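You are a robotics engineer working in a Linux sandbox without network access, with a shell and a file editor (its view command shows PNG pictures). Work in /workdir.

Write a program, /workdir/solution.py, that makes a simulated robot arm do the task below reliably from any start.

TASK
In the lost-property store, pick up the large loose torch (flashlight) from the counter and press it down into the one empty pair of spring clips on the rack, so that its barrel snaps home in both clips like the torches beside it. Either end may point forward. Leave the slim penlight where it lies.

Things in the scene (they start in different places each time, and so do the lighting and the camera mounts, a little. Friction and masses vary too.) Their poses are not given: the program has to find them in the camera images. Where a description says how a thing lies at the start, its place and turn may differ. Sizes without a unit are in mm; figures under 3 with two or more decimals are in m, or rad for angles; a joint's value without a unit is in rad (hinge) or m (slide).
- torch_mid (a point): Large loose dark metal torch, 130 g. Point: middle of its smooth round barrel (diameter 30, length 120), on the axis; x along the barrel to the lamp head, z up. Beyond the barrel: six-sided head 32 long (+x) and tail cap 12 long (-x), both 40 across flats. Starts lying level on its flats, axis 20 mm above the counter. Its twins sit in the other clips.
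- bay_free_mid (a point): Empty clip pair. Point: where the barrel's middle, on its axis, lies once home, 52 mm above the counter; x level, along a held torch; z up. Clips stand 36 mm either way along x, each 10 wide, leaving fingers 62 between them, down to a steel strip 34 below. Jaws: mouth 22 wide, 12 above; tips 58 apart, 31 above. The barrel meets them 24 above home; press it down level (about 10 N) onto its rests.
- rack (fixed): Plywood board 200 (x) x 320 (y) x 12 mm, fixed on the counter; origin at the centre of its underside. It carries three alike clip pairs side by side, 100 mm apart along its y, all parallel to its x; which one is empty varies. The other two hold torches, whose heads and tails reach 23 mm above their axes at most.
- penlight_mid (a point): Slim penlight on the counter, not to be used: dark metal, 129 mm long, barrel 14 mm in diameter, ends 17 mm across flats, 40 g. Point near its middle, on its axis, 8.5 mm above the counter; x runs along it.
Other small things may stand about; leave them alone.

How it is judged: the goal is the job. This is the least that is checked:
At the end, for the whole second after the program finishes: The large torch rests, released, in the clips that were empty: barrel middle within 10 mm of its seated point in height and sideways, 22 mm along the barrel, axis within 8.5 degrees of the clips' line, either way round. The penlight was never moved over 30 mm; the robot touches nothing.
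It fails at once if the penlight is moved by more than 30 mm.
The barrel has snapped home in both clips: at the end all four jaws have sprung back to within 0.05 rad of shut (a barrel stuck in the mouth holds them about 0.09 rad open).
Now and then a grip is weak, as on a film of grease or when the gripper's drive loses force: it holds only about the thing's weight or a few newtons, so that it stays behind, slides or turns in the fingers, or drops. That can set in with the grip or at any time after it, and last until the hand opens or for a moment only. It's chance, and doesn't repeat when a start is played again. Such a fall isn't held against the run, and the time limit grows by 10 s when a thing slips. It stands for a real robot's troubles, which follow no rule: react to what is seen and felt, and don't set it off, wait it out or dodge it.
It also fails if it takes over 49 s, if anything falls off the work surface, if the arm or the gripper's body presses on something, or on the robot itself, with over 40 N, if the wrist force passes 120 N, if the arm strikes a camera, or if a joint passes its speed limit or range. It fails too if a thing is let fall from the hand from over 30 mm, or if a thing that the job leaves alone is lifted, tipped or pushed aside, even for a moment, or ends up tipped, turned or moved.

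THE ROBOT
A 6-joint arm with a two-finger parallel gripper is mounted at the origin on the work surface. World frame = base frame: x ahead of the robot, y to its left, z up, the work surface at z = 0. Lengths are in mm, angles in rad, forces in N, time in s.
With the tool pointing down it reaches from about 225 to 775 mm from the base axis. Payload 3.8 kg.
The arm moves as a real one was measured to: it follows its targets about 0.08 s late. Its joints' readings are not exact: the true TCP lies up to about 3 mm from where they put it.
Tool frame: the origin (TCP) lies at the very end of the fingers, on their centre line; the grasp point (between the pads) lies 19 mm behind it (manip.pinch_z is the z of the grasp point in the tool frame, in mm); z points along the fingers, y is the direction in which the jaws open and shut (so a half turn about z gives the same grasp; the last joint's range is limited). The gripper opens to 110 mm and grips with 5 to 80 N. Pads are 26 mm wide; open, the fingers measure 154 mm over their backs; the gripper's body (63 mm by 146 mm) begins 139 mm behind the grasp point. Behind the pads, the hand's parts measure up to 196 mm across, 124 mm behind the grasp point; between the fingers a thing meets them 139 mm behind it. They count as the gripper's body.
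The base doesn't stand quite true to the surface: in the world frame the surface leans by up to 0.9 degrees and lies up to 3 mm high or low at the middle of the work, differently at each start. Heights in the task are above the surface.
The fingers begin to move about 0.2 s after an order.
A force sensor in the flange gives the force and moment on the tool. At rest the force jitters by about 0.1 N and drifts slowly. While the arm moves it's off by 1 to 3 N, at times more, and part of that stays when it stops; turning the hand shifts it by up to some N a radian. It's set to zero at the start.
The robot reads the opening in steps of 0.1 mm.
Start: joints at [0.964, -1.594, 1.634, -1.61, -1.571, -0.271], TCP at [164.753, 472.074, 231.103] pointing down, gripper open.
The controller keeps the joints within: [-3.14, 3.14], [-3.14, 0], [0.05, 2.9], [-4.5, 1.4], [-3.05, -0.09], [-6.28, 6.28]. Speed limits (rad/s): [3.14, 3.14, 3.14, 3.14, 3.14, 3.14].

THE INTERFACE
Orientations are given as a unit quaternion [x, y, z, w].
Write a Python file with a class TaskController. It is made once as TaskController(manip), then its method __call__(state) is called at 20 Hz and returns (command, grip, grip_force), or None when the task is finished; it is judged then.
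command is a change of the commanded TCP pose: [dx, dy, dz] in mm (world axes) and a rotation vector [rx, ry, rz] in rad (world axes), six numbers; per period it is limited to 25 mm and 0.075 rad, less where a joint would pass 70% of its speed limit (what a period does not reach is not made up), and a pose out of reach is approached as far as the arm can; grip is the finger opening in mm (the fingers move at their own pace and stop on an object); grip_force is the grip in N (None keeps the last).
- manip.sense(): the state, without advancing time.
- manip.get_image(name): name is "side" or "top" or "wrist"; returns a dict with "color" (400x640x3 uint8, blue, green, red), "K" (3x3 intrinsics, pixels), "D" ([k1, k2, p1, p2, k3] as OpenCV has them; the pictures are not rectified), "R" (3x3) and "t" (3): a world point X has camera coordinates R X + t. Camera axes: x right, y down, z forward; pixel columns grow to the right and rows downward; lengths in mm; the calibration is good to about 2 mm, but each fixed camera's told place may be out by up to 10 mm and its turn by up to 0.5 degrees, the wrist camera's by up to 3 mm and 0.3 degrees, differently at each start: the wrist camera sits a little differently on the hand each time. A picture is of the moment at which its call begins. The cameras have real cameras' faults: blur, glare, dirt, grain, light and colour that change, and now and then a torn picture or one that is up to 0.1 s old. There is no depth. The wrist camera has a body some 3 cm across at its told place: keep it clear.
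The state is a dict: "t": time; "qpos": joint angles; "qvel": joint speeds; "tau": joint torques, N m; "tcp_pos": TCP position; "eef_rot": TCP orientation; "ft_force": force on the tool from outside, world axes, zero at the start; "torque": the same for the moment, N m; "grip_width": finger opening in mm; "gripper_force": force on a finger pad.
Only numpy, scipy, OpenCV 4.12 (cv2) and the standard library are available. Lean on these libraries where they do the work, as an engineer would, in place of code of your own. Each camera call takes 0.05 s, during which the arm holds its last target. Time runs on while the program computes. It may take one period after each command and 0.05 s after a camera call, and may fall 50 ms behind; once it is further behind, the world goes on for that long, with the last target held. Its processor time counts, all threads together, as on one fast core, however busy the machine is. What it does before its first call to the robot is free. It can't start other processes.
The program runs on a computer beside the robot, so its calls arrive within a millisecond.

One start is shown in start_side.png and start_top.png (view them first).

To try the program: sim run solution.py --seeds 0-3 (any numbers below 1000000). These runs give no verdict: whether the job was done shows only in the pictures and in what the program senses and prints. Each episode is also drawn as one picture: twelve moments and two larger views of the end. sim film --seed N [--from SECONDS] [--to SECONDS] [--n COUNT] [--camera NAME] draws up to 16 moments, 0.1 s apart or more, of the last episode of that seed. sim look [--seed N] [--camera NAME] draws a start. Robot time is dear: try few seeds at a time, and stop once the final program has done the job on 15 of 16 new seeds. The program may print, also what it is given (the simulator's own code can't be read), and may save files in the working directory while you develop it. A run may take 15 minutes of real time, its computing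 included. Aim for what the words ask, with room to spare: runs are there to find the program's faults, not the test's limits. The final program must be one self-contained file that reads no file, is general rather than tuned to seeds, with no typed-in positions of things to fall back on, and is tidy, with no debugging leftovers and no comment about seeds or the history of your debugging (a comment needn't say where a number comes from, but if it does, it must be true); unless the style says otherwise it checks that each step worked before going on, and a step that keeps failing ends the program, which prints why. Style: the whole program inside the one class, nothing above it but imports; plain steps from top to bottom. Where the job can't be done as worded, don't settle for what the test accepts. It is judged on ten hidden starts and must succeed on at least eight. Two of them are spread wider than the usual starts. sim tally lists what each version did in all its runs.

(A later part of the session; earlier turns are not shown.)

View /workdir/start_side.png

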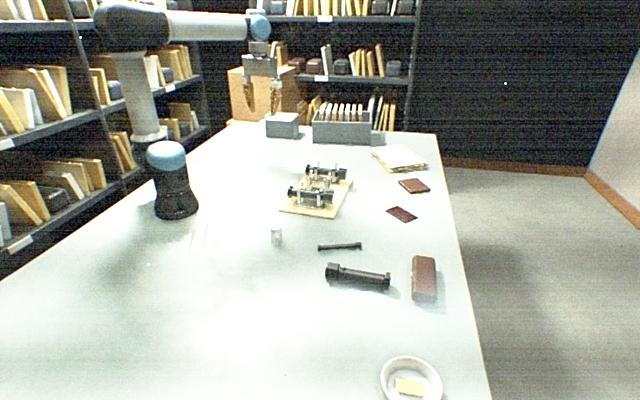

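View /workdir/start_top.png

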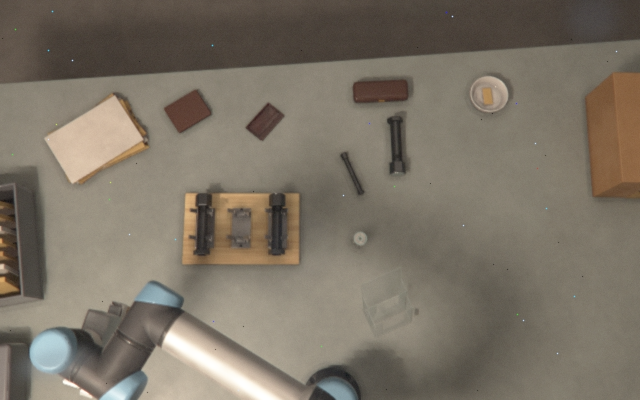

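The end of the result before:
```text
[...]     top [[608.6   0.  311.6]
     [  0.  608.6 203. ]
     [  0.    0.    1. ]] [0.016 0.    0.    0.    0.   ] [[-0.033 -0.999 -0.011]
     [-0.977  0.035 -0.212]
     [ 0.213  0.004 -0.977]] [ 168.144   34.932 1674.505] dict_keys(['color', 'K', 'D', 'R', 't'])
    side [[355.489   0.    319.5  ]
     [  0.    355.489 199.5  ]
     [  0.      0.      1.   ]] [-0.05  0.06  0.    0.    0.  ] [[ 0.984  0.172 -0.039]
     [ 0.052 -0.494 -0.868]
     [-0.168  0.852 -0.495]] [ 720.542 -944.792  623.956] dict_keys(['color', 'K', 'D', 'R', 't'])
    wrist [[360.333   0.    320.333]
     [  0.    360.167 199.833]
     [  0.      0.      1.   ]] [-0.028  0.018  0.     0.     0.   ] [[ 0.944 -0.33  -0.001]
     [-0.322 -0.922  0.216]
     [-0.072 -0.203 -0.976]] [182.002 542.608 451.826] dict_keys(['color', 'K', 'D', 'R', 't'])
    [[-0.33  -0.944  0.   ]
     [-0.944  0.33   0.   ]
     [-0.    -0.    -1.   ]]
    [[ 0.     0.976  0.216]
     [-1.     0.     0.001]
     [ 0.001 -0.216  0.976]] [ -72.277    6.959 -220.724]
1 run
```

```bash
cd /workdir; cat > collect.py <<'E'
import numpy as np, pickle, time, cv2, glob
from scipy.spatial.transform import Rotation as Rot
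class TaskController:
    def __init__(s,m):
        s.m=m; s.g=s.run(); s.d=[]
    def __call__(s,st):
        s.st=st
        return next(s.g,None)
    def move(s,p,yaw,T):
        R=Rot.from_euler('z',yaw)*Rot.from_euler('y',np.pi)
        dp=np.array(p)-s.st['tcp_pos']; dr=(R*Rot.from_quat(s.st['eef_rot']).inv()).as_rotvec()
        u=np.linspace(0,1,int(T*20)+1); u=np.diff(0.5-0.5*np.cos(np.pi*u))
        for k in u: yield np.r_[dp,dr]*k,110,None
        for k in range(6): yield np.zeros(6),110,None
        print(np.round(s.st['tcp_pos']-p,2),np.round(s.st['qpos'],2),np.round(s.st['ft_force'],2))
    def snap(s,n):
        i=s.m.get_image(n); i['name']=n; i['st']=s.st; s.d.append(i)
    def run(s):
        s.snap('top'); s.snap('side')
        yield from s.move([480,200,200],0,1.6); s.snap('wrist')
        yield from s.move([500,200,120],0,.7); s.snap('wrist')
        yield from s.move([500,-170,220],0,1.6); s.snap('wrist');s.snap('top')
        yield from s.move([520,-170,120],0,.7); s.snap('wrist')
        pickle.dump(s.d,open('data/c%d.pk'%len(glob.glob('data/c*.pk')),'wb'))
E
sim run collect.py --seeds 1-2; sim run collect.py --seeds 6; ls data
python3 -c "
import cv2,numpy as np,pickle,glob
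R=[]
for f in sorted(glob.glob('data/c*.pk')):
    d=pickle.load(open(f,'rb')); R.append(np.hstack([d[i]['color'] for i in (2,3,6)]))
cv2.imwrite('m.png',np.vstack(R))"
```

View /workdir/m.png

```text
seed 1: ran (7.45 s)
  peaks (forces smoothed over 0.04 s; joint_speed as a share of its limit): {'wrist_N': 1.43, 'joint_speed': 0.28}
  printed:
    [ 0.   -0.02 -0.01] [ 0.13 -1.54  1.66 -1.69 -1.57  0.13] [-4.51  0.2   0.01]
    [-0.01  0.02 -0.  ] [ 0.13 -1.45  1.78 -1.89 -1.57  0.13] [-4.25  0.2   0.42]
    [-0.   -0.01  0.01] [-0.58 -1.52  1.59 -1.64 -1.57 -0.58] [-3.97  0.4   0.11]
    [ 0.    0.02 -0.01] [-0.56 -1.43  1.75 -1.89 -1.57 -0.56] [-4.49  0.24  0.62]
seed 2: ran (7.45 s)
  peaks (forces smoothed over 0.04 s; joint_speed as a share of its limit): {'wrist_N': 1.44, 'joint_speed': 0.28}
  printed:
    [ 0.01 -0.02 -0.01] [ 0.13 -1.54  1.66 -1.69 -1.57  0.13] [-1.68 -0.56 -0.62]
    [-0.01  0.02 -0.  ] [ 0.13 -1.45  1.78 -1.89 -1.57  0.13] [-1.42 -0.87  0.33]
    [-0.   -0.01  0.01] [-0.58 -1.52  1.59 -1.64 -1.57 -0.58] [-0.93 -0.26 -0.31]
    [ 0.    0.01 -0.01] [-0.56 -1.43  1.75 -1.89 -1.57 -0.56] [-1.45 -0.61  0.53]
seed 1 drawn, picture: /workdir/pics/film_3_1.png
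seed 2 drawn, picture: /workdir/pics/film_3_2.png
2 run
seed 6: ran (7.45 s)
  peaks (forces smoothed over 0.04 s; joint_speed as a share of its limit): {'wrist_N': 1.44, 'joint_speed': 0.28}
  printed:
    [ 0.   -0.02 -0.01] [ 0.13 -1.54  1.66 -1.69 -1.57  0.13] [ 1.01 -2.65 -0.17]
    [-0.01  0.02 -0.  ] [ 0.13 -1.45  1.78 -1.89 -1.57  0.13] [ 1.62 -3.18  0.38]
    [-0.   -0.01  0.01] [-0.58 -1.52  1.59 -1.64 -1.57 -0.58] [ 1.46 -2.54 -0.16]
    [-0.    0.02 -0.02] [-0.56 -1.43  1.75 -1.89 -1.57 -0.56] [ 1.8  -2.78  0.2 ]
seed 6 drawn, picture: /workdir/pics/film_4_6.png
1 run
c0.pk
c1.pk
c2.pk
probe.pk
```

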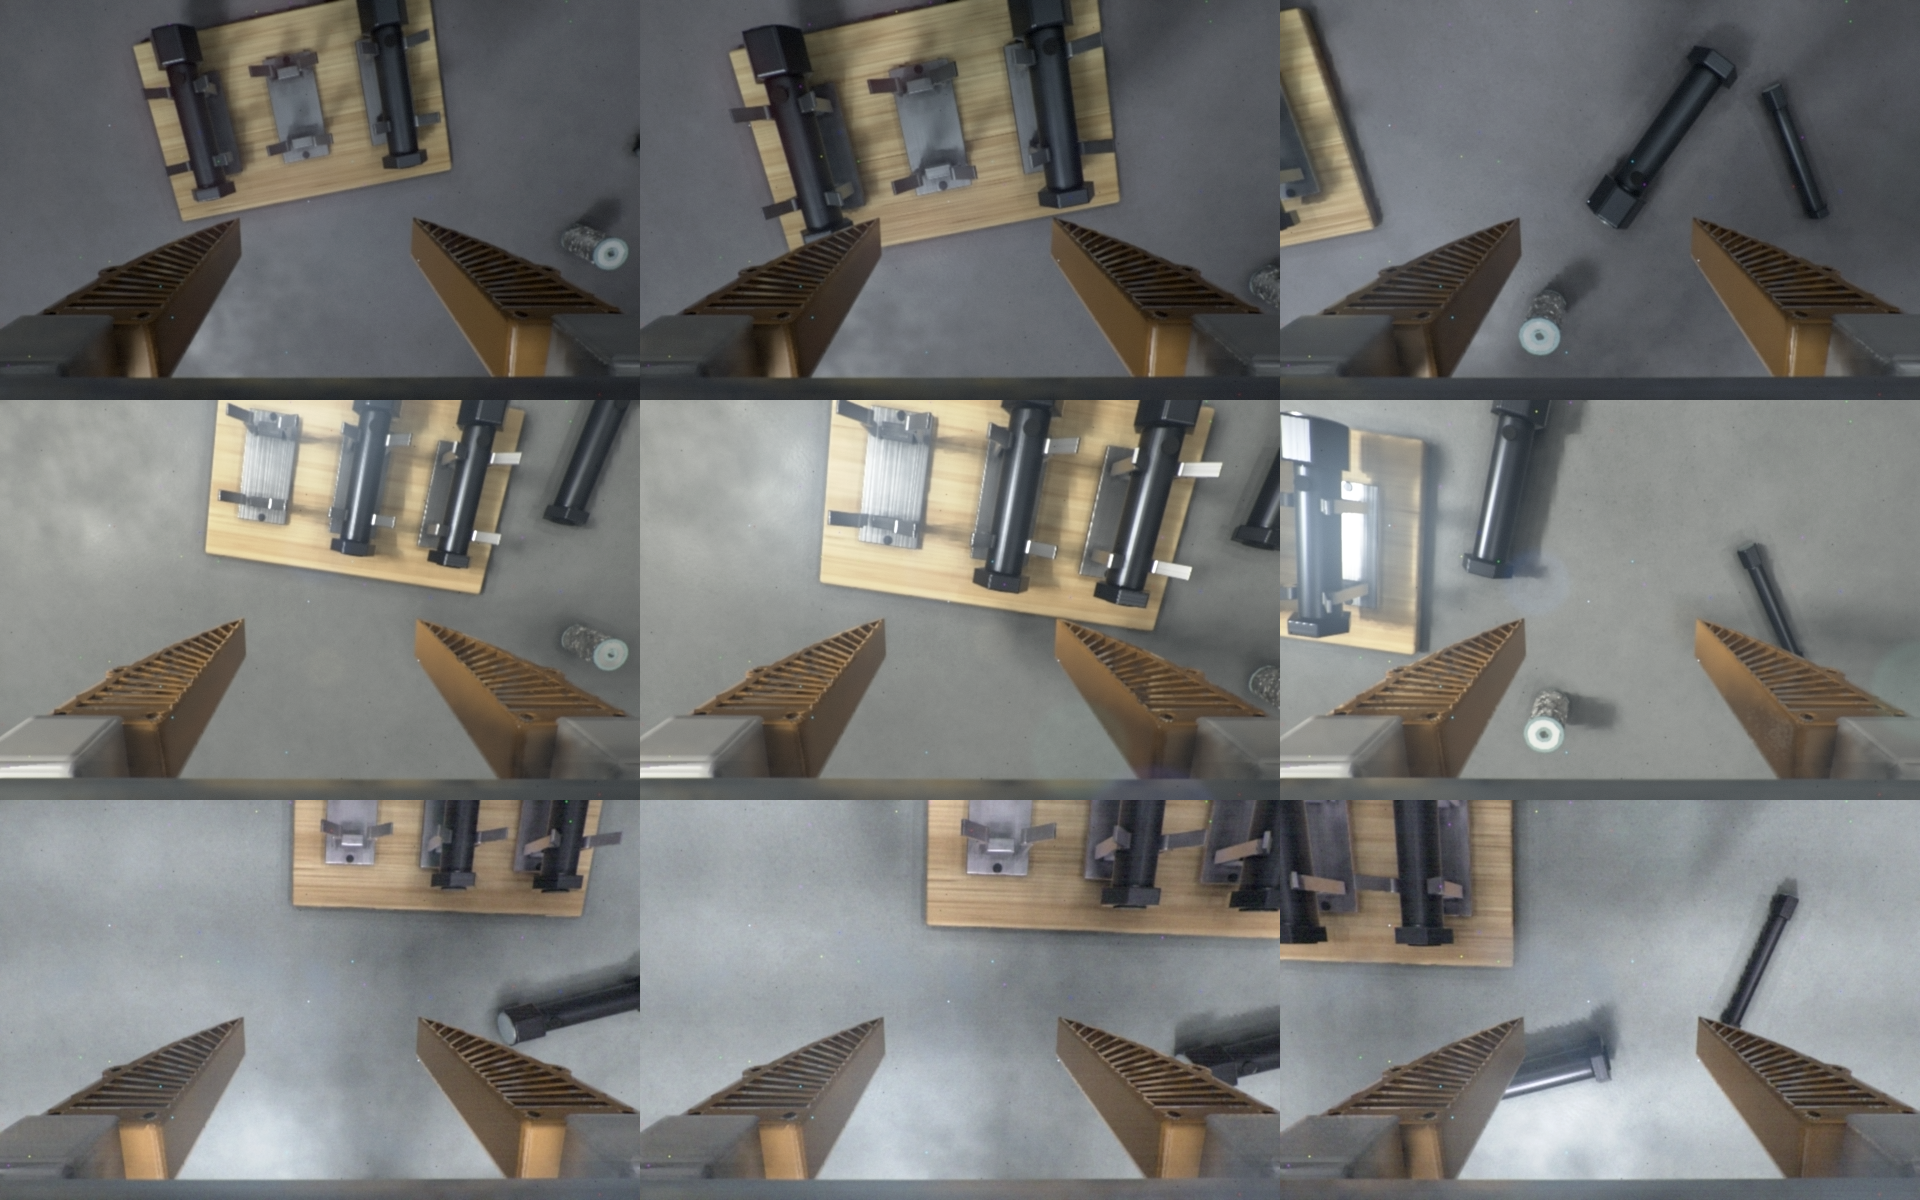

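```bash
cd /workdir; cat > solution.py <<'E'
import cv2
import numpy as np
from scipy.ndimage import map_coordinates
from scipy.optimize import least_squares
from scipy.spatial.transform import Rotation


class TaskController:
    """Picks up the large loose torch and presses it into the empty clip pair.

    Lengths are in mm. The pose of a thing is [x, y, z, yaw, pitch]. The steps are
    generators which yield one command per control period.
    """

    PERIOD = 0.05

    def __init__(self, manip):
        cv2.setNumThreads(1)
        self.manip = manip
        self.torch_parts = [self.prism(-60, 60, 15, 24), self.prism(60, 92, 23.1, 6),
                            self.prism(-72, -60, 23.1, 6)]
        self.board_parts = [np.array([[x, y, 0.0] for x in (-100, 100) for y in (-160, 160)])]

    # ------------------------------------------------------------------ geometry

    @staticmethod
    def prism(x0, x1, radius, sides):
        """Corners of a regular prism along x."""
        angles = np.arange(sides) * 2 * np.pi / sides
        return np.array([[x, radius * np.cos(a), radius * np.sin(a)] for x in (x0, x1) for a in angles])

    @staticmethod
    def to_world(pose, points):
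        return Rotation.from_euler("ZY", pose[3:5]).apply(points) + pose[:3]

    @staticmethod
    def project(view, points):
        """Pixels of world points in an undistorted view."""
        pixels = (points @ view["R"].T + view["t"]) @ view["K"].T
        return pixels[..., :2] / pixels[..., 2:]

    # -------------------------------------------------------------------- vision

    def make_view(self, name, shots):
        view = dict(shots[-1])
        color = np.median([s["color"] for s in shots], axis=0).astype(np.float32)
        color = cv2.undistort(color, view["K"], view["D"])
        blue, green, red = cv2.split(cv2.GaussianBlur(color, (0, 0), 0.7) + 10)
        view["dark"] = -np.log((blue + green + red) / 3)
        view["wood"] = 2 * np.log((red + green) / (2 * blue))
        clear = cv2.undistort(np.full(color.shape[:2], 255, np.uint8), view["K"], view["D"])
        if name == "wrist":
            for side in (-1, 1):
                inner = side * (shots[-1]['st']["grip_width"] / 2 - 1)
                finger = [[x, inner + side * y, z] for x in (-15, 15)
                          for y, z in ((0, 2), (6, 2), (0, -150), (50, -150))]
                st = shots[-1]['st']
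                finger = Rotation.from_quat(st['eef_rot']).apply(finger) + st['tcp_pos']
                cv2.fillConvexPoly(clear, cv2.convexHull(self.project(view, finger).astype(np.int32)), 0)
            clear[370:] = 0
        view["clear"] = cv2.erode(np.uint8(clear == 255), np.ones((5, 5)), borderValue=0)
        return view

    def outline(self, parts, to_pixels, spacing):
        """Points on the silhouette of convex parts, and its outward normals in the image."""
        pixels = [to_pixels(part).astype(np.float32) for part in parts]
        hulls = [cv2.convexHull(p, returnPoints=False).ravel() for p in pixels]
        points, normals = [], []
        for i, (part, pix, hull) in enumerate(zip(parts, pixels, hulls)):
            others = [p[h] for j, (p, h) in enumerate(zip(pixels, hulls)) if j != i]
            for a, b in zip(hull, np.roll(hull, -1)):
                edge = pix[b] - pix[a]
                length = np.linalg.norm(edge)
                count = int(round(length / spacing))
                for u in (np.arange(count) + 0.5) / max(count, 1):
                    normal = np.array([edge[1], -edge[0]]) / length
                    beside = tuple(map(float, pix[a] + u * edge + normal))
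                    if all(cv2.pointPolygonTest(o, beside, False) < 0 for o in others):
                        points.append(part[a] + u * (part[b] - part[a]))
                        normals.append(normal)
        return np.array(points), np.array(normals)

    def search(self, view, channel, parts, centre, reach, cell, allowed=None):
        """Best level pose of a model within `reach` of `centre`, at its height, and its score (0 to 1)."""
        half = int(np.linalg.norm(np.vstack(parts), axis=1).max() / cell) + 2
        steps = np.arange(-int(reach / cell) - half, int(reach / cell) + half + 1) * cell
        grid = np.stack(np.broadcast_arrays(steps[None, :], steps[:, None], 0.0), axis=-1) + centre
        pixels = self.project(view, grid).astype(np.float32)
        plan = cv2.GaussianBlur(cv2.remap(view[channel], pixels, None, cv2.INTER_LINEAR), (0, 0), 0.8)
        clear = cv2.erode(cv2.remap(view["clear"], pixels, None, cv2.INTER_NEAREST), np.ones((5, 5)))
        slope = np.stack(np.gradient(plan)[::-1], axis=-1) * clear[..., None]
        slope /= np.linalg.norm(slope, axis=-1, keepdims=True) + 0.03
        grid = grid[half:-half, half:-half]
        mask = 1.0 if allowed is None else allowed(grid)
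        points, normals = self.outline(parts, lambda p: p[:, :2] / cell, 0.7)
        best_score, best_pose = -1.0, None
        for yaw in np.arange(-np.pi, np.pi, 2.5 / half):
            turn = Rotation.from_euler("z", yaw).as_matrix()[:2, :2]
            cols, rows = np.rint(points[:, :2] @ turn.T / cell + half).astype(int).T
            template = np.zeros((2 * half + 1, 2 * half + 1, 2), np.float32)
            np.add.at(template, (rows, cols), -normals @ turn.T / len(points))
            scores = cv2.matchTemplate(slope, template, cv2.TM_CCORR) * mask
            _, score, _, (col, row) = cv2.minMaxLoc(scores)
            if score > best_score:
                best_score, best_pose = score, np.r_[grid[row, col], yaw, 0.0]
        return best_pose, best_score

    def refine(self, views, channel, parts, pose, slack):
        """Fit a model's silhouette to the edges in the views.

        `slack` says how far each pose value may be out. Returns the pose and the share
        of the visible silhouette that lies on an edge.
        """
        guess = pose = np.array(pose, float)
        offsets = np.arange(-12, 12.1, 0.25)
        for width in (6, 4, 2.5, 1.5):
            matches = []
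            for view in views:
                points, normals = self.outline(parts, lambda p: self.project(view, self.to_world(pose, p)), 3)
                pixels = self.project(view, self.to_world(pose, points))
                seen = map_coordinates(view["clear"], pixels.T[::-1], order=0) > 0
                points, normals, pixels = points[seen], normals[seen], pixels[seen]
                rays = (pixels[:, None] + offsets[:, None] * normals[:, None]).transpose(2, 0, 1)[::-1]
                profile = map_coordinates(np.exp(-view[channel]) if channel == 'dark' else -view[channel], rays, order=1, mode="nearest")
                rise = profile[:, 6:] - profile[:, :-6]
                if channel == 'dark':
                    rise = rise / np.median(profile, axis=1, keepdims=True) if len(rise) else rise
                rise *= map_coordinates(view["clear"], rays, order=0)[:, 3:-3]
                pick = np.argmax(rise * np.exp(-0.5 * (offsets[3:-3] / width) ** 2), axis=1)
                strength = np.clip(rise[np.arange(len(pick)), pick] / 0.1, 0, 1)
                matches.append((view, points, normals, pixels + offsets[3 + pick, None] * normals, strength))
            strength = np.concatenate([m[4] for m in matches])
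            if len(strength) < 20:
                return guess, 0.0

            def misses(p):
                return np.concatenate([np.sum((self.project(v, self.to_world(p, pts)) - edges) * nrm, axis=1)
                                       for v, pts, nrm, edges, _ in matches])

            def residuals(p):
                miss, scale = misses(p), width / 3
                return np.r_[strength * np.sign(miss) * scale * np.sqrt(np.log1p((miss / scale) ** 2)), (p - guess) / slack]

            pose = least_squares(residuals, pose, x_scale=[1, 1, 1, 0.01, 0.01], max_nfev=12).x
        return pose, float(np.mean((np.abs(misses(pose)) < 1.5) & (strength > 0.4)))
E
cat > t1.py <<'E'
import pickle,glob,time,cv2,numpy as np
from solution import TaskController as T
np.set_printoptions(precision=3,suppress=True)
c=T(None)
def draw(im,v,parts,pose,col):
    p,n=c.outline(parts,lambda p:c.project(v,c.to_world(pose,p)),4)
    for q in c.project(v,c.to_world(pose,p)): cv2.circle(im,tuple(np.int32(np.rint(q))),0,col,-1)
rows=[]
for f in sorted(glob.glob('data/c*.pk')):
    d=pickle.load(open(f,'rb')); V=[c.make_view(i['name'],[i]) for i in d]
    t=time.time()
    b,s=c.search(V[0],'wood',c.board_parts,[500,0,12],450,6); print('board',b,s,time.time()-t)
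    b,s=c.refine(V[:1],'wood',c.board_parts,b,[20,20,.1,.1,.001]); print('   ',b,s)
    from scipy.spatial.transform import Rotation as R
    def off(g):
        l=(g-b[:3])@R.from_euler('z',b[3]).as_matrix(); return np.float32((abs(l[...,0])>100)|(abs(l[...,1])>160))
    t=time.time()
    p,s=c.search(V[0],'dark',c.torch_parts,[500,0,20],450,3,off); print('torch',p,s,time.time()-t)
    ims=[cv2.undistort(i['color'],i['K'],i['D']) for i in d]
    draw(ims[0],V[0],c.board_parts,b,(0,0,255));draw(ims[0],V[0],c.torch_parts,p,(0,255,0))
    for k in (2,3):
        t=time.time()
        b2,s=c.search(V[k],'wood',c.board_parts,b[:3],40,4); b2,s2=c.refine([V[k]],'wood',c.board_parts,b2,[20,20,5,.1,.005]); print('  wb',b2,s,s2,time.time()-t)
        draw(ims[k],V[k],c.board_parts,b2,(0,0,255))
        for y in (-100,0,100):
            q=b2.copy(); q[:3]=c.to_world(b2,[0,y,40]); 
            if abs(q[3])>1.6:q[3]+=np.pi
            draw(ims[k],V[k],c.torch_parts,q,(0,255,0))
        ims[k][V[k]['clear']==0]//=2
    for k in (4,6):
        t=time.time()
        p2,s=c.search(V[k],'dark',c.torch_parts,p[:3],40,2.5); p2,s2=c.refine([V[k]],'dark',c.torch_parts,p2,[20,20,5,.1,.01]); print('  wt',p2,s,s2,time.time()-t)
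        draw(ims[k],V[k],c.torch_parts,p2,(0,255,0))
    print(c.refine([V[4],V[6]],'dark',c.torch_parts,p2,[20,20,20,.1,.3]))
    rows.append(np.hstack([ims[k] for k in (0,2,6)]))
cv2.imwrite('m.png',np.vstack(rows))
E
OMP_NUM_THREADS=1 python3 t1.py
```

View /workdir/m.png

```text
board [554.    246.     12.      0.192   0.   ] 0.7690520286560059 0.2644157409667969
    [552.74  245.496  12.004   0.179  -0.   ] 0.926829268292683
torch [ 575.   -207.     20.      2.54    0.  ] 0.6825469732284546 0.5797393321990967
  wb [565.059 233.262  14.214   0.194  -0.   ] 0.6201660633087158 0.948339483394834 0.21055150032043457
  wb [565.023 233.155  12.682  -2.948  -0.002] 0.5200769901275635 0.8982456140350877 0.21215224266052246
  wt [ 582.515 -220.46    18.035    2.54     0.001] 0.7374570965766907 0.9925925925925926 0.16364598274230957
  wt [ 582.286 -220.077   19.635    2.541    0.003] 0.7371801137924194 0.9767441860465116 0.16993141174316406
(array([ 582.27 , -220.232,   18.851,    2.543,    0.016]), 0.9674267100977199)
board [602.    168.     12.      2.995   0.   ] 0.758791446685791 0.25728487968444824
    [600.577 166.642  12.006   2.973   0.   ] 0.9669421487603306
torch [629.    -75.     20.     -0.263   0.   ] 0.7229748964309692 0.5595753192901611
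  wb [591.037 165.572  14.561   2.99   -0.001] 0.5245190858840942 0.9461883408071748 0.20792055130004883
  wb [590.934 165.486  13.13   -0.152  -0.002] 0.44498008489608765 0.9673469387755103 0.21271252632141113
  wt [615.873 -76.507   9.924  -0.26   -0.001] 0.5756958723068237 0.9478260869565217 0.16463637351989746
  wt [614.383 -96.949  30.443  -0.408  -0.002] 0.5042191743850708 0.44966442953020136 0.17789554595947266
(array([613.065, -98.137,  44.238,  -0.477,  -0.356]), 0.516728624535316)
board [656.     66.     12.     -0.036   0.   ] 0.775524377822876 0.2628016471862793
    [654.696  67.419  12.003  -0.046  -0.   ] 0.9586776859504132
torch [ 446.    -102.      20.       1.783    0.   ] 0.7625372409820557 0.5623795986175537
  wb [661.951  75.614  15.922   3.107  -0.   ] 0.4219222068786621 0.9829545454545454 0.2061328887939453
  wb [662.083  75.458  12.004  -0.035  -0.   ] 0.3352389931678772 1.0 0.20533299446105957
  wt [463.347 -79.381  17.639  -1.552  -0.001] 0.4710531234741211 0.6633663366336634 0.16538071632385254
  wt [446.081 -98.732  17.641   1.829   0.002] 0.30807071924209595 0.8571428571428571 0.16662311553955078
(array([447.357, -98.353,  20.294,   1.842,   0.038]), 0.9276315789473685)
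```

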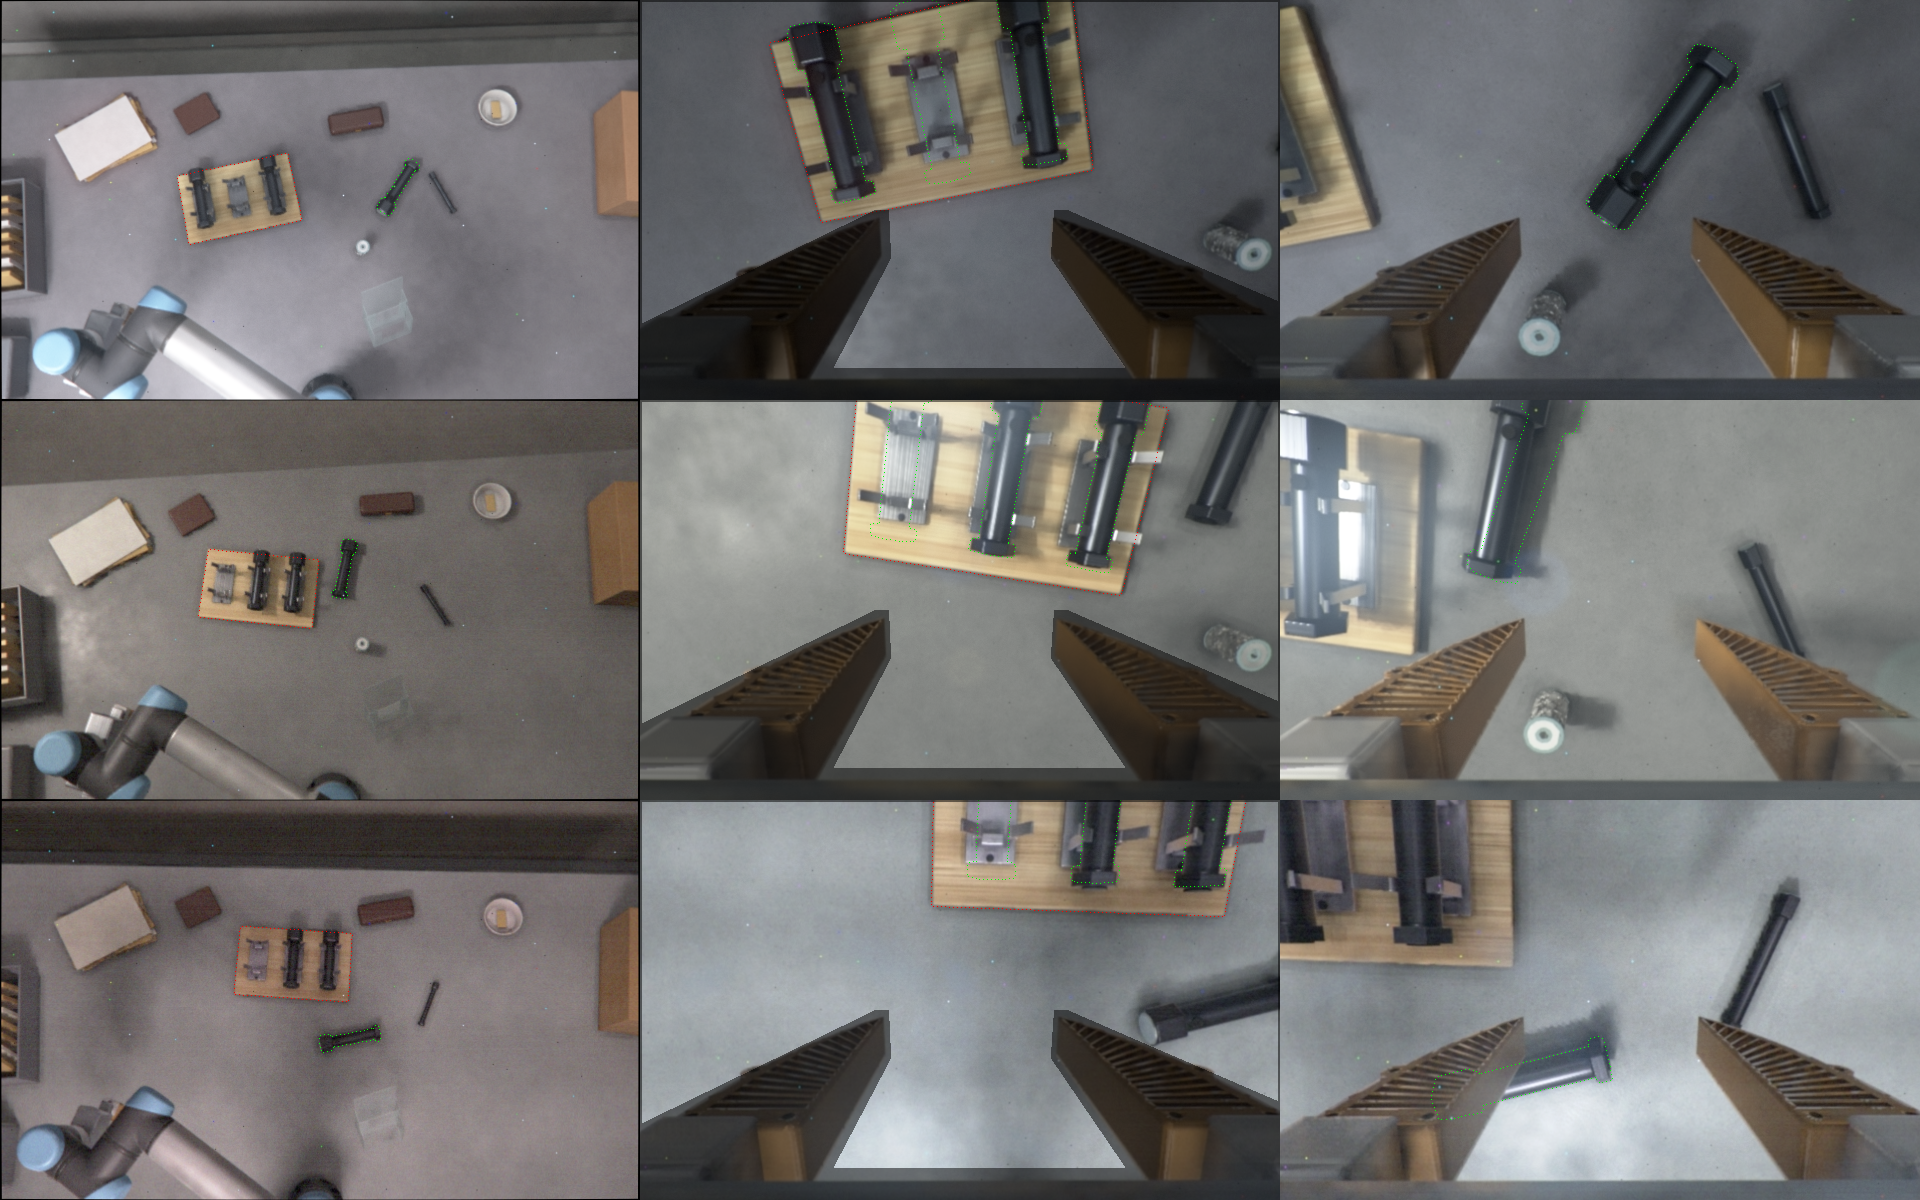

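```bash
cd /workdir; cat > tri.py <<'E'
import pickle,cv2,numpy as np
d=pickle.load(open('data/c0.pk','rb'))
def tri(L):
    A=0;b=0
    for i,px in L:
        v=d[i]; r=np.r_[cv2.undistortPoints(np.float32([[px]]),v['K'],v['D']).ravel(),1]@v['R']; r/=np.linalg.norm(r); c=-v['R'].T@v['t']; M=np.eye(3)-np.outer(r,r); A=A+M;b=b+M@c
    return np.linalg.solve(A,b).round()
print('bottle',tri([(2,(610,253)),(6,(259,336))]))
print('sign',tri([(0,(402,277)),(1,(217,195))]),tri([(0,(362,288)),(1,(221,172))]))
cv2.imwrite('m.png',np.hstack([cv2.resize(d[1]['color'][130:280,130:330],None,fx=4,fy=4),cv2.resize(d[0]['color'][220:370,300:500],None,fx=4,fy=4)]))
E
python3 tri.py
cat > solution.py <<'E'
import cv2
import numpy as np
from scipy.ndimage import map_coordinates
from scipy.optimize import least_squares
from scipy.spatial.transform import Rotation


class TaskController:
    """Picks up the large loose torch and presses it into the empty clip pair.

    Lengths are in mm. The pose of a thing is [x, y, z, yaw, pitch]. The steps are
    generators which yield one command per control period.
    """

    PERIOD = 0.05
    ATTEMPTS = 5

    BOARD_TOP = 12.0        # heights above the counter
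    LYING_AXIS = 20.0
    SEATED_AXIS = 52.0
    MOUTH_RISE = 24.0       # the barrel meets the jaws this far above its seat
    BARREL_RADIUS = 15.0

    WIDE = 110.0            # finger openings
    AROUND_BARREL = 54.0
    GRIP_FORCE = 50.0
    GRIP_DEPTH = 15.0       # the fingertips reach this far past the barrel's axis
    GRIP_SHIFT = 6.0        # and hold it this far from its middle, towards the heavy head
    CARRY_HEIGHT = 115.0    # TCP heights
    LOOK_HEIGHT = 140.0
    SURVEY_HEIGHT = 240.0

    def __init__(self, manip):
        cv2.setNumThreads(1)
        self.manip = manip
        self.torch_parts = [self.prism(-60, 60, self.BARREL_RADIUS, 24),
                            self.prism(60, 92, 23.1, 6), self.prism(-72, -60, 23.1, 6)]
        self.board_parts = [np.array([[x, y, 0.0] for x in (-100, 100) for y in (-160, 160)])]
        self.state = manip.sense()
        self.target_pos, self.target_rot = self.tcp()
        self.start_pos = self.target_pos.copy()
        self.opening, self.grip_force = self.WIDE, self.GRIP_FORCE
        self.bay = None     # pose of a torch seated in the empty clips
        self.twins = []     # the same for the two other clip pairs
        self.steps = self.job()

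    def __call__(self, state):
        self.state = state
        try:
            return next(self.steps, None)
        except RuntimeError as reason:
            print(f"Giving up: {reason}")
            return None

    # ------------------------------------------------------------------- the job

    def job(self):
        board, guess = self.survey()
        yield from self.locate_bay(board)
        for _ in range(self.ATTEMPTS):
            torch = yield from self.locate_torch(guess)
            if not self.lies_in_clips(torch):
                yield from self.fetch_and_insert(torch)
                guess = self.last_seen
            elif (yield from self.push_home(torch)):
                print("The torch is home in both clips.")
                return
            else:
                guess = torch
        raise RuntimeError("the torch is still not in its clips")

    def survey(self):
        """Rough poses of the board and the loose torch, from the top camera."""
        for _ in range(3):
            view = self.look("top")
            board, fit = self.find([view], "wood", self.board_parts, [500, 0, self.BOARD_TOP], 450, 6,
                                   slack=[20, 20, 0.1, 0.1, 0.001], count=1)
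            if fit < 0.6:
                continue
            self.hide(view, self.to_world(board, self.board_parts[0]), margin=1)
            torch, fit = self.find([view], "dark", self.torch_parts, [500, 0, self.LYING_AXIS], 450, 3,
                                   slack=[20, 20, 0.1, 0.1, 0.001])
            if fit > 0.6:
                return board, torch
        raise RuntimeError("the top camera does not show both the rack and the loose torch")

    def locate_bay(self, board):
        """Measure the rack with the wrist camera, from straight above its empty clips."""
        board[3] = self.nearest_turn(board[3], 0.0)
        bays = self.bays(self.look("top"), board)
        for _ in range(3):
            above = self.to_world(bays[0], [-60, 0, 0])
            yield from self.move([*above[:2], self.SURVEY_HEIGHT], board[3])
            view = self.look("wrist")
            found, fit = self.find([view], "wood", self.board_parts, board[:3], 50, 4,
                                   slack=[20, 20, 5, 0.1, 0.005], count=1)
            if fit < 0.6:
                continue
            board = np.r_[found[:3], self.nearest_turn(found[3], 0.0), 0.0]
            expected, bays = bays[0], self.bays(view, board)
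            if np.linalg.norm(bays[0][:2] - expected[:2]) < 50:
                self.bay, *self.twins = bays
                return
        raise RuntimeError("the wrist camera does not show the empty clips")

    def locate_torch(self, guess):
        """Measure the torch from two sides with the wrist camera; search wider if it is not at `guess`."""
        self.opening = self.WIDE
        for search_from in (guess[:2], self.start_pos[:2], None):
            yaw = self.nearest_turn(guess[3], self.bay[3])
            level = np.r_[guess[:2], max(self.LOOK_HEIGHT, guess[2] + 90), yaw, 0.0]
            views = []
            for side in (30, -30):
                yield from self.move(self.to_world(level, [-25, side, 0]), yaw)
                views.append(self.look("wrist"))
            torch, fit = self.find(views, "dark", self.torch_parts, guess[:3], 50, 2.5,
                                   slack=[20, 20, 10, 0.1, 0.1])
            if fit > 0.65:
                return torch
            if search_from is None:
                break
            yield from self.move([*search_from, self.SURVEY_HEIGHT], yaw)
            view = self.look("wrist" if search_from is guess[:2] else "top")
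        raise RuntimeError("the loose torch cannot be found")

    def lies_in_clips(self, torch):
        along, across, up = self.to_local(self.bay, torch[:3])
        askew = self.nearest_turn(torch[3], self.bay[3]) - self.bay[3]
        return abs(along) < 18 and abs(across) < 8 and -12 < up < self.MOUTH_RISE + 12 and abs(askew) < 0.12

    def fetch_and_insert(self, torch):
        self.last_seen = torch
        yaw = self.nearest_turn(torch[3], self.bay[3])
        grasp = self.to_world(torch, [self.GRIP_SHIFT, 0, -self.GRIP_DEPTH])
        self.opening = self.AROUND_BARREL
        yield from self.move(grasp + [0, 0, 50], yaw)
        yield from self.descend(grasp[2] + 8, speed=60, limit=8)
        yield from self.descend(grasp[2], speed=20, limit=8)
        yield from self.set_fingers(0)
        print('w', self.state["grip_width"])
        held = np.r_[self.to_local(self.hand(), torch[:3]), torch[3] - yaw, torch[4]]
        yield from self.move([*grasp[:2], self.CARRY_HEIGHT], yaw)
        held = self.check_hold(held)
        above = self.to_world(self.bay, [-held[0], 0, 0])
        yield from self.move([*above[:2], self.CARRY_HEIGHT], self.bay[3])
        held = self.check_hold(held)
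        above = self.to_world(self.bay, -held[:3])
        yield from self.move(above + [0, 0, self.MOUTH_RISE + 12], self.bay[3])
        yield from self.descend(above[2] + 6, speed=25, limit=30)
        yield from self.descend(above[2] - 8, speed=10, limit=25)
        yield from self.set_fingers(self.AROUND_BARREL)
        yield from self.move([*above[:2], self.CARRY_HEIGHT], self.bay[3])
        self.last_seen = self.bay

    def check_hold(self, held):
        hand = self.hand()
        expected = np.r_[self.to_world(hand, held[:3]), hand[3] + held[3], held[4]]
        torch, fit = self.refine([self.look("wrist")], "dark", self.torch_parts, expected, [5, 5, 5, 0.03, 0.1])
        held = np.r_[self.to_local(hand, torch[:3]), torch[3] - hand[3], torch[4]]
        print('held', held, fit, self.state['torque'], self.state['ft_force'])
        return held

    def push_home(self, torch):
        self.opening = 0
        top = self.bay[2] + self.BARREL_RADIUS
        yield from self.move([*self.bay[:2], torch[2] + self.BARREL_RADIUS + 25], self.bay[3])
        yield from self.set_fingers(0)
        yield from self.descend(top + 8, speed=25, limit=25)
        yield from self.descend(top - 8, speed=10, limit=25)
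        print('top', self.state['tcp_pos'][2] - top)
        yield from self.move([*self.bay[:2], self.LOOK_HEIGHT], self.bay[3])
        return True

    # -------------------------------------------------------------------- motion

    def tcp(self):
        return np.array(self.state["tcp_pos"], float), Rotation.from_quat(self.state["eef_rot"])

    def hand(self):
        """The hand's pose, with x level and towards the wrist camera's side."""
        position, rotation = self.tcp()
        forward = rotation.apply([-1, 0, 0])
        return np.r_[position, np.arctan2(forward[1], forward[0]), 0.0]

    def step(self, shift=(0, 0, 0), turn=(0, 0, 0)):
        self.target_pos = self.target_pos + shift
        self.target_rot = Rotation.from_rotvec(turn) * self.target_rot
        yield np.r_[shift, turn].astype(float), self.opening, self.grip_force

    def wait(self, seconds):
        for _ in range(round(seconds / self.PERIOD)):
            yield from self.step()

    def move(self, position, yaw, speed=400.0):
        """Move smoothly along a straight line, fingers down, and come to rest."""
        rotation = Rotation.from_euler("ZY", [yaw, np.pi])
        for _ in range(3):
            shift, turn = position - self.target_pos, (rotation * self.target_rot.inv()).as_rotvec()
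            distance, angle = np.linalg.norm(shift), np.linalg.norm(turn)
            duration = max(np.pi / 2 * distance / speed, np.pi / 2 * angle / 1.3, np.sqrt(distance / 300), 0.1)
            progress = (1 - np.cos(np.linspace(0, np.pi, int(duration / self.PERIOD) + 2))) / 2
            for share in np.diff(progress):
                yield from self.step(share * shift, share * turn)
            yield from self.wait(0.2)
            here, facing = self.tcp()
            if np.linalg.norm(here - position) < 1 and (facing * rotation.inv()).magnitude() < 0.01:
                return
            yield from self.wait(0.2)
            self.target_pos, self.target_rot = self.tcp()
        raise RuntimeError(f"the arm does not reach {np.round(position)}")

    def descend(self, height, speed, limit):
        rest = np.array(self.state["ft_force"])
        while self.target_pos[2] > height + 1e-6:
            force = self.state["ft_force"] - rest
            if force[2] > limit:
                yield from self.step([0, 0, self.state["tcp_pos"][2] - self.target_pos[2]])
                return True
            yield from self.step([0, 0, -min(speed * self.PERIOD, self.target_pos[2] - height)])
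        return False

    def set_fingers(self, opening):
        """Open or close the fingers and wait until they have stopped."""
        self.opening = opening
        yield from self.wait(0.3)
        for _ in range(40):
            before = self.state["grip_width"]
            yield from self.wait(0.1)
            if abs(self.state["grip_width"] - before) < 0.3:
                return

    # ------------------------------------------------------------------ geometry

    @staticmethod
    def prism(x0, x1, radius, sides):
        """Corners of a regular prism along x."""
        angles = np.arange(sides) * 2 * np.pi / sides
        return np.array([[x, radius * np.cos(a), radius * np.sin(a)] for x in (x0, x1) for a in angles])

    @staticmethod
    def to_world(pose, points):
        return Rotation.from_euler("ZY", pose[3:5]).apply(points) + pose[:3]

    @staticmethod
    def to_local(pose, points):
        return Rotation.from_euler("ZY", pose[3:5]).apply(points - pose[:3], inverse=True)

    @staticmethod
    def nearest_turn(yaw, reference):
        """`yaw` or its half turn, whichever is nearer to `reference`."""
        return reference + (yaw - reference + np.pi / 2) % np.pi - np.pi / 2

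    @staticmethod
    def project(view, points):
        """Pixels of world points in an undistorted view."""
        pixels = (points @ view["R"].T + view["t"]) @ view["K"].T
        return pixels[..., :2] / pixels[..., 2:]

    # -------------------------------------------------------------------- vision

    def look(self, camera):
        """An undistorted view: how dark and how wood-coloured each pixel is, and which are clear to use.

        The median of three pictures takes out grain and a torn or stale picture.
        """
        shots = [self.manip.get_image(camera) for _ in range(3)]
        view = dict(shots[-1])
        a, b, c = (shot["color"] for shot in shots)
        median = np.clip(c, np.minimum(a, b), np.maximum(a, b))
        color = cv2.undistort(median.astype(np.float32), view["K"], view["D"])
        blue, green, red = cv2.split(cv2.GaussianBlur(color, (0, 0), 0.7) + 10)
        view["dark"] = -np.log((blue + green + red) / 3)
        view["wood"] = 2 * np.log((red + green) / (2 * blue))
        inside = cv2.undistort(np.full(blue.shape, 255, np.uint8), view["K"], view["D"]) == 255
        view["clear"] = cv2.erode(np.uint8(inside), np.ones((5, 5)), borderValue=0)
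        if camera == "wrist":
            view["clear"][368:] = 0     # the gripper's body
            position, rotation = self.tcp()
            for side in (-1, 1):
                finger = [[x, side * (self.state["grip_width"] / 2 + y), z]
                          for x in (-14, 14) for y, z in ((0, 2), (5, 2), (0, -150), (50, -150))]
                self.hide(view, rotation.apply(finger) + position, margin=3)
        return view

    def hide(self, view, points, margin):
        """Mark the pixels covered by a convex body as not to be used."""
        hull = cv2.convexHull(np.rint(self.project(view, points)).astype(np.int32))
        cv2.fillConvexPoly(view["clear"], hull, 0)
        cv2.polylines(view["clear"], [hull], True, 0, 2 * margin)

    def bays(self, view, board):
        """The seats of the three clip pairs, the empty one first: it shows wood where a torch's ends would be."""
        ends = np.array([[side * x, y, 0.0] for side in (-1, 1) for x in (64, 68, 72) for y in (-8, 0, 8)])
        seats = [np.r_[self.to_world(board, [0, y, self.SEATED_AXIS - self.BOARD_TOP]), board[3:]]
                 for y in (-100, 0, 100)]

        def wood(seat):
            points = self.to_world(seat, ends) - [0, 0, 20]
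            return map_coordinates(view["wood"], self.project(view, points).T[::-1], order=1).mean()

        print('wood', [wood(s) for s in seats])
        return sorted(seats, key=wood, reverse=True)

    def find(self, views, channel, parts, centre, reach, cell, slack, count=3):
        """The best-fitting pose of a model within `reach` of `centre`, and its fit (0 to 1)."""
        fits = [self.refine(views, channel, parts, pose, slack)
                for pose in self.search(views[-1], channel, parts, centre, reach, cell, count)]
        return max(fits, key=lambda fit: fit[1])

    def outline(self, parts, to_pixels, spacing):
        """Points on the silhouette of convex parts, and its outward normals in the image."""
        pixels = [to_pixels(part).astype(np.float32) for part in parts]
        hulls = [cv2.convexHull(p, returnPoints=False).ravel() for p in pixels]
        points, normals = [], []
        for i, (part, pix, hull) in enumerate(zip(parts, pixels, hulls)):
            others = [p[h] for j, (p, h) in enumerate(zip(pixels, hulls)) if j != i]
            for a, b in zip(hull, np.roll(hull, -1)):
                edge = pix[b] - pix[a]
                length = np.linalg.norm(edge)
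                count = round(length / spacing)
                normal = np.array([edge[1], -edge[0]]) / max(length, 1e-6)
                for u in (np.arange(count) + 0.5) / max(count, 1):
                    beside = (pix[a] + u * edge + normal).tolist()
                    if all(cv2.pointPolygonTest(other, beside, False) < 0 for other in others):
                        points.append(part[a] + u * (part[b] - part[a]))
                        normals.append(normal)
        return np.array(points), np.array(normals)

    def search(self, view, channel, parts, centre, reach, cell, count):
        """The likeliest level poses of a model, by matching its outline in a plan view at the height of `centre`."""
        half = int(np.linalg.norm(np.vstack(parts), axis=1).max() / cell) + 2
        steps = np.arange(-int(reach / cell) - half, int(reach / cell) + half + 1) * cell
        grid = np.stack(np.broadcast_arrays(steps[None, :], steps[:, None], 0.0), axis=-1) + centre
        pixels = self.project(view, grid).astype(np.float32)
        plan = cv2.remap(view[channel], pixels, None, cv2.INTER_LINEAR)
        plan = cv2.GaussianBlur(plan, (0, 0), 0.7) - 0.8 * cv2.GaussianBlur(plan, (0, 0), 2.5)  # mutes soft shadows
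        clear = cv2.erode(cv2.remap(view["clear"], pixels, None, cv2.INTER_NEAREST), np.ones((3, 3)))
        slope = np.stack(np.gradient(plan)[::-1], axis=-1) * clear[..., None]
        slope /= np.linalg.norm(slope, axis=-1, keepdims=True) + 0.04
        points, normals = self.outline(parts, lambda p: p[:, :2] / cell, 0.7)
        matches = []
        for yaw in np.arange(-np.pi, np.pi, 2.5 / half):
            turn = Rotation.from_euler("z", yaw).as_matrix()[:2, :2]
            cols, rows = np.rint(points[:, :2] @ turn.T / cell + half).astype(int).T
            template = np.zeros((2 * half + 1, 2 * half + 1, 2), np.float32)
            np.add.at(template, (rows, cols), -normals @ turn.T)
            _, score, _, (col, row) = cv2.minMaxLoc(cv2.matchTemplate(slope, template, cv2.TM_CCORR))
            matches.append((score, np.r_[grid[row + half, col + half], yaw, 0.0]))
        poses = []
        for _, pose in sorted(matches, key=lambda match: -match[0]):
            if all(np.linalg.norm(pose[:2] - p[:2]) > 8 or np.cos(pose[3] - p[3]) < 0.98 for p in poses):
                poses.append(pose)
        return poses[:count]

    def edges(self, view, channel, parts, pose, width):
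        """For each visible point of a model's silhouette, the image edge about `width` pixels around it."""
        points, normals = self.outline(parts, lambda p: self.project(view, self.to_world(pose, p)), 3)
        pixels = self.project(view, self.to_world(pose, points))
        seen = map_coordinates(view["clear"], pixels.T[::-1], order=0) > 0
        points, normals, pixels = points[seen], normals[seen], pixels[seen]
        offsets = np.arange(-12, 12.1, 0.25)
        rays = (pixels[:, None] + offsets[:, None] * normals[:, None]).transpose(2, 0, 1)[::-1]
        profile = np.exp(-map_coordinates(view[channel], rays, order=1, mode="nearest"))
        rise = (profile[:, 6:] - profile[:, :-6]) / profile.mean(axis=1, keepdims=True)
        rise *= map_coordinates(view["clear"], rays, order=0)[:, 3:-3]
        pick = np.argmax(rise * np.exp(-0.5 * (offsets[3:-3] / width) ** 2), axis=1)
        strength = np.clip(rise[np.arange(len(pick)), pick] / 0.1, 0, 1)
        return points, normals, pixels + offsets[3 + pick, None] * normals, strength

    def refine(self, views, channel, parts, guess, slack):
        """Fit a model's silhouette to the edges in the views; `slack` is how far each pose value may be out.

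        Returns the pose and its fit: the share of the visible silhouette that lies on an edge.
        """
        def misses(pose):
            return np.concatenate([np.sum((self.project(view, self.to_world(pose, points)) - found) * normals, axis=1)
                                   for view, (points, normals, found, _) in zip(views, edges)])

        def residuals(pose):
            miss, scale = misses(pose), width / 3
            cauchy = np.sign(miss) * scale * np.sqrt(np.log1p((miss / scale) ** 2))
            return np.r_[strength * cauchy, (pose - guess) / slack]

        pose = guess
        for width in (6, 4, 2.5, 1.5):
            edges = [self.edges(view, channel, parts, pose, width) for view in views]
            strength = np.concatenate([edge[3] for edge in edges])
            if len(strength) < 25:
                return guess, 0.0
            pose = least_squares(residuals, pose, x_scale=[1, 1, 1, 0.01, 0.01], max_nfev=8).x
        return pose, float(np.mean((np.abs(misses(pose)) < 1.5) & (strength > 0.4)))
E
cat > wrap.txt <<'E'


import pickle, glob, time
np.set_printoptions(precision=2, suppress=True, linewidth=150)
Base = TaskController
class TaskController(Base):
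    def __init__(s, m):
        s.log=[]; s.fits=[]; s.nf=0
        super().__init__(m)
    def __call__(s, st):
        r = None
        try: r = super().__call__(st)
        finally:
            s.log.append((st, s.target_pos.copy(), s.opening))
            if r is None or st['t']>47 and len(s.log)%20==0:
                s.fn = getattr(s,'fn',None) or 'data/r%03d.pk'%len(glob.glob('data/r*.pk'))
                pickle.dump(dict(log=s.log,fits=s.fits,bay=s.bay),open(s.fn,'wb')); print(s.fn)
        return r
    def look(s, cam, *a, **k):
        v = super().look(cam, *a, **k); v['st']=s.state; v['name']=cam; return v
    def rec(s, kind, views, ch, r, arg):
        s.fits.append((kind,[{k:(x.astype(np.float16) if k in('dark','wood') else x) for k,x in v.items()} for v in views],ch,r,arg))
        print('%.1f'%s.state['t'],kind,views[0]['name'],ch,r[0],'%.2f'%r[1])
    def find(s, views, ch, *a, **k):
        s.nf+=1; r = super().find(views, ch, *a, **k); s.nf-=1
        s.rec('find',views,ch,r,(a,k)); return r
    def refine(s, views, ch, *a, **k):
        r = super().refine(views, ch, *a, **k)
        if not s.nf: s.rec('refine',views,ch,r,(a,k))
        return r
E
cat > show.py <<'E'
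import pickle,sys,cv2,numpy as np
from solution import TaskController as T
c=T.__new__(T); c.torch_parts=[c.prism(-60,60,15,24),c.prism(60,92,23.1,6),c.prism(-72,-60,23.1,6)]; c.board_parts=[np.array([[x, y, 0.0] for x in (-100, 100) for y in (-160, 160)])]
def tile(v,ch,pose):
    im=cv2.undistort(v['color'],v['K'],v['D']); im[v['clear']==0]//=2
    p,n=c.outline(c.torch_parts if ch=='dark' else c.board_parts,lambda p:c.project(v,c.to_world(pose,p)),4)
    for q in c.project(v,c.to_world(pose,p)): cv2.circle(im,tuple(np.int32(np.rint(q))),1,(0,255,0),-1)
    return im
def grid(I,n=4):
    I=I+[I[0]*0]*(-len(I)%n); cv2.imwrite('m.png',np.vstack([np.hstack(I[i:i+n]) for i in range(0,len(I),n)]))
if __name__=='__main__':
    I=[]
    for a in sys.argv[1:]:
        d=pickle.load(open('data/r%03d.pk'%int(a),'rb'))
        for kind,views,ch,r,arg in d['fits'][1:]:
            im=tile(views[-1],ch,r[0]); cv2.putText(im,'%s t%.1f %.2f'%(a,views[-1]['st']['t'],r[1]),(5,20),0,.7,(0,255,255),2); I.append(im[:,80:560])
    grid(I)
E
cat solution.py wrap.txt > dev.py; sim run dev.py --seeds 1-2
```

View /workdir/m.png

```text
bottle [ 410. -108.   56.]
sign [ 296. -177.  177.] [269. -77. 197.]
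seed 1: ran (23.52 s, 1.52 s of it while the program computed)
  peaks (forces smoothed over 0.04 s; joint_speed as a share of its limit): {'wrist_N': 31.32, 'joint_speed': 0.25}
  printed:
    0.0 find top wood [552.37 245.49  12.01   0.18  -0.  ] 0.93
    0.0 find top dark [ 568.05 -202.38   20.     -0.62    0.  ] 0.97
    wood [np.float32(-0.09855984), np.float32(0.5167546), np.float32(0.11027506)]
    3.0 find wrist wood [564.98 233.66  15.94  -2.95  -0.  ] 0.91
    wood [np.float32(-0.15911025), np.float32(0.5284512), np.float32(-0.16719006)]
    6.0 find wrist dark [ 584.83 -221.21   18.04    2.54   -0.02] 0.97
    w 26.75
    9.6 refine wrist dark [ 585.79 -217.13  131.26    2.55   -0.08] 0.94
    held [ 4.74  3.9  16.27  3.15 -0.08] 0.9416058394160584 [-0.02  0.01  0.04] [-5.16  1.76 -1.49]
    11.8 refine wrist dark [564.18 237.47 131.18   3.34  -0.07] 0.96
    held [ 4.79  3.82 16.34  3.15 -0.07] 0.9635036496350365 [-0.01 -0.02  0.02] [-3.24 -0.75 -1.44]
    17.9 find wrist dark [567.3  233.    50.27  -2.95  -0.03] 0.95
    top -6.425490829243074
    The torch is home in both clips.
    data/r001.pk
seed 2: ran (22.98 s, 1.53 s of it while the program computed)
  peaks (forces smoothed over 0.04 s; joint_speed as a share of its limit): {'wrist_N': 27.16, 'joint_speed': 0.22}
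  printed:
    0.0 find top wood [599.98 167.28  12.01   2.97   0.  ] 0.98
    0.0 find top dark [629.39 -76.32  20.    -0.27  -0.  ] 1.00
    wood [np.float32(0.36289784), np.float32(0.32477978), np.float32(0.6682062)]
    3.1 find wrist wood [593.32 166.38  16.9    2.99  -0.  ] 0.90
    wood [np.float32(-0.10585507), np.float32(-0.13850987), np.float32(0.6177999)]
    5.8 find wrist dark [618.21 -78.62  16.53  -0.26   0.02] 0.99
    w 26.75
    9.5 refine wrist dark [617.78 -77.61 130.37  -0.27   0.01] 1.00
    held [-6.36  0.86 15.43 -0.    0.01] 1.0 [-0.02 -0.    0.02] [-1.5  -0.61 -1.44]
    11.2 refine wrist dark [608.66 266.19 130.98  -0.15   0.  ] 1.00
    held [-6.19  0.95 16.21 -0.    0.  ] 1.0 [0.   0.   0.02] [-1.24 -1.4  -1.21]
    17.3 find wrist dark [609.36 262.59  52.47  -0.15   0.02] 0.95
    top -5.357112380351907
    The torch is home in both clips.
    data/r000.pk
seed 1 drawn, picture: /workdir/pics/film_6_1.png
seed 2 drawn, picture: /workdir/pics/film_6_2.png
2 run
```

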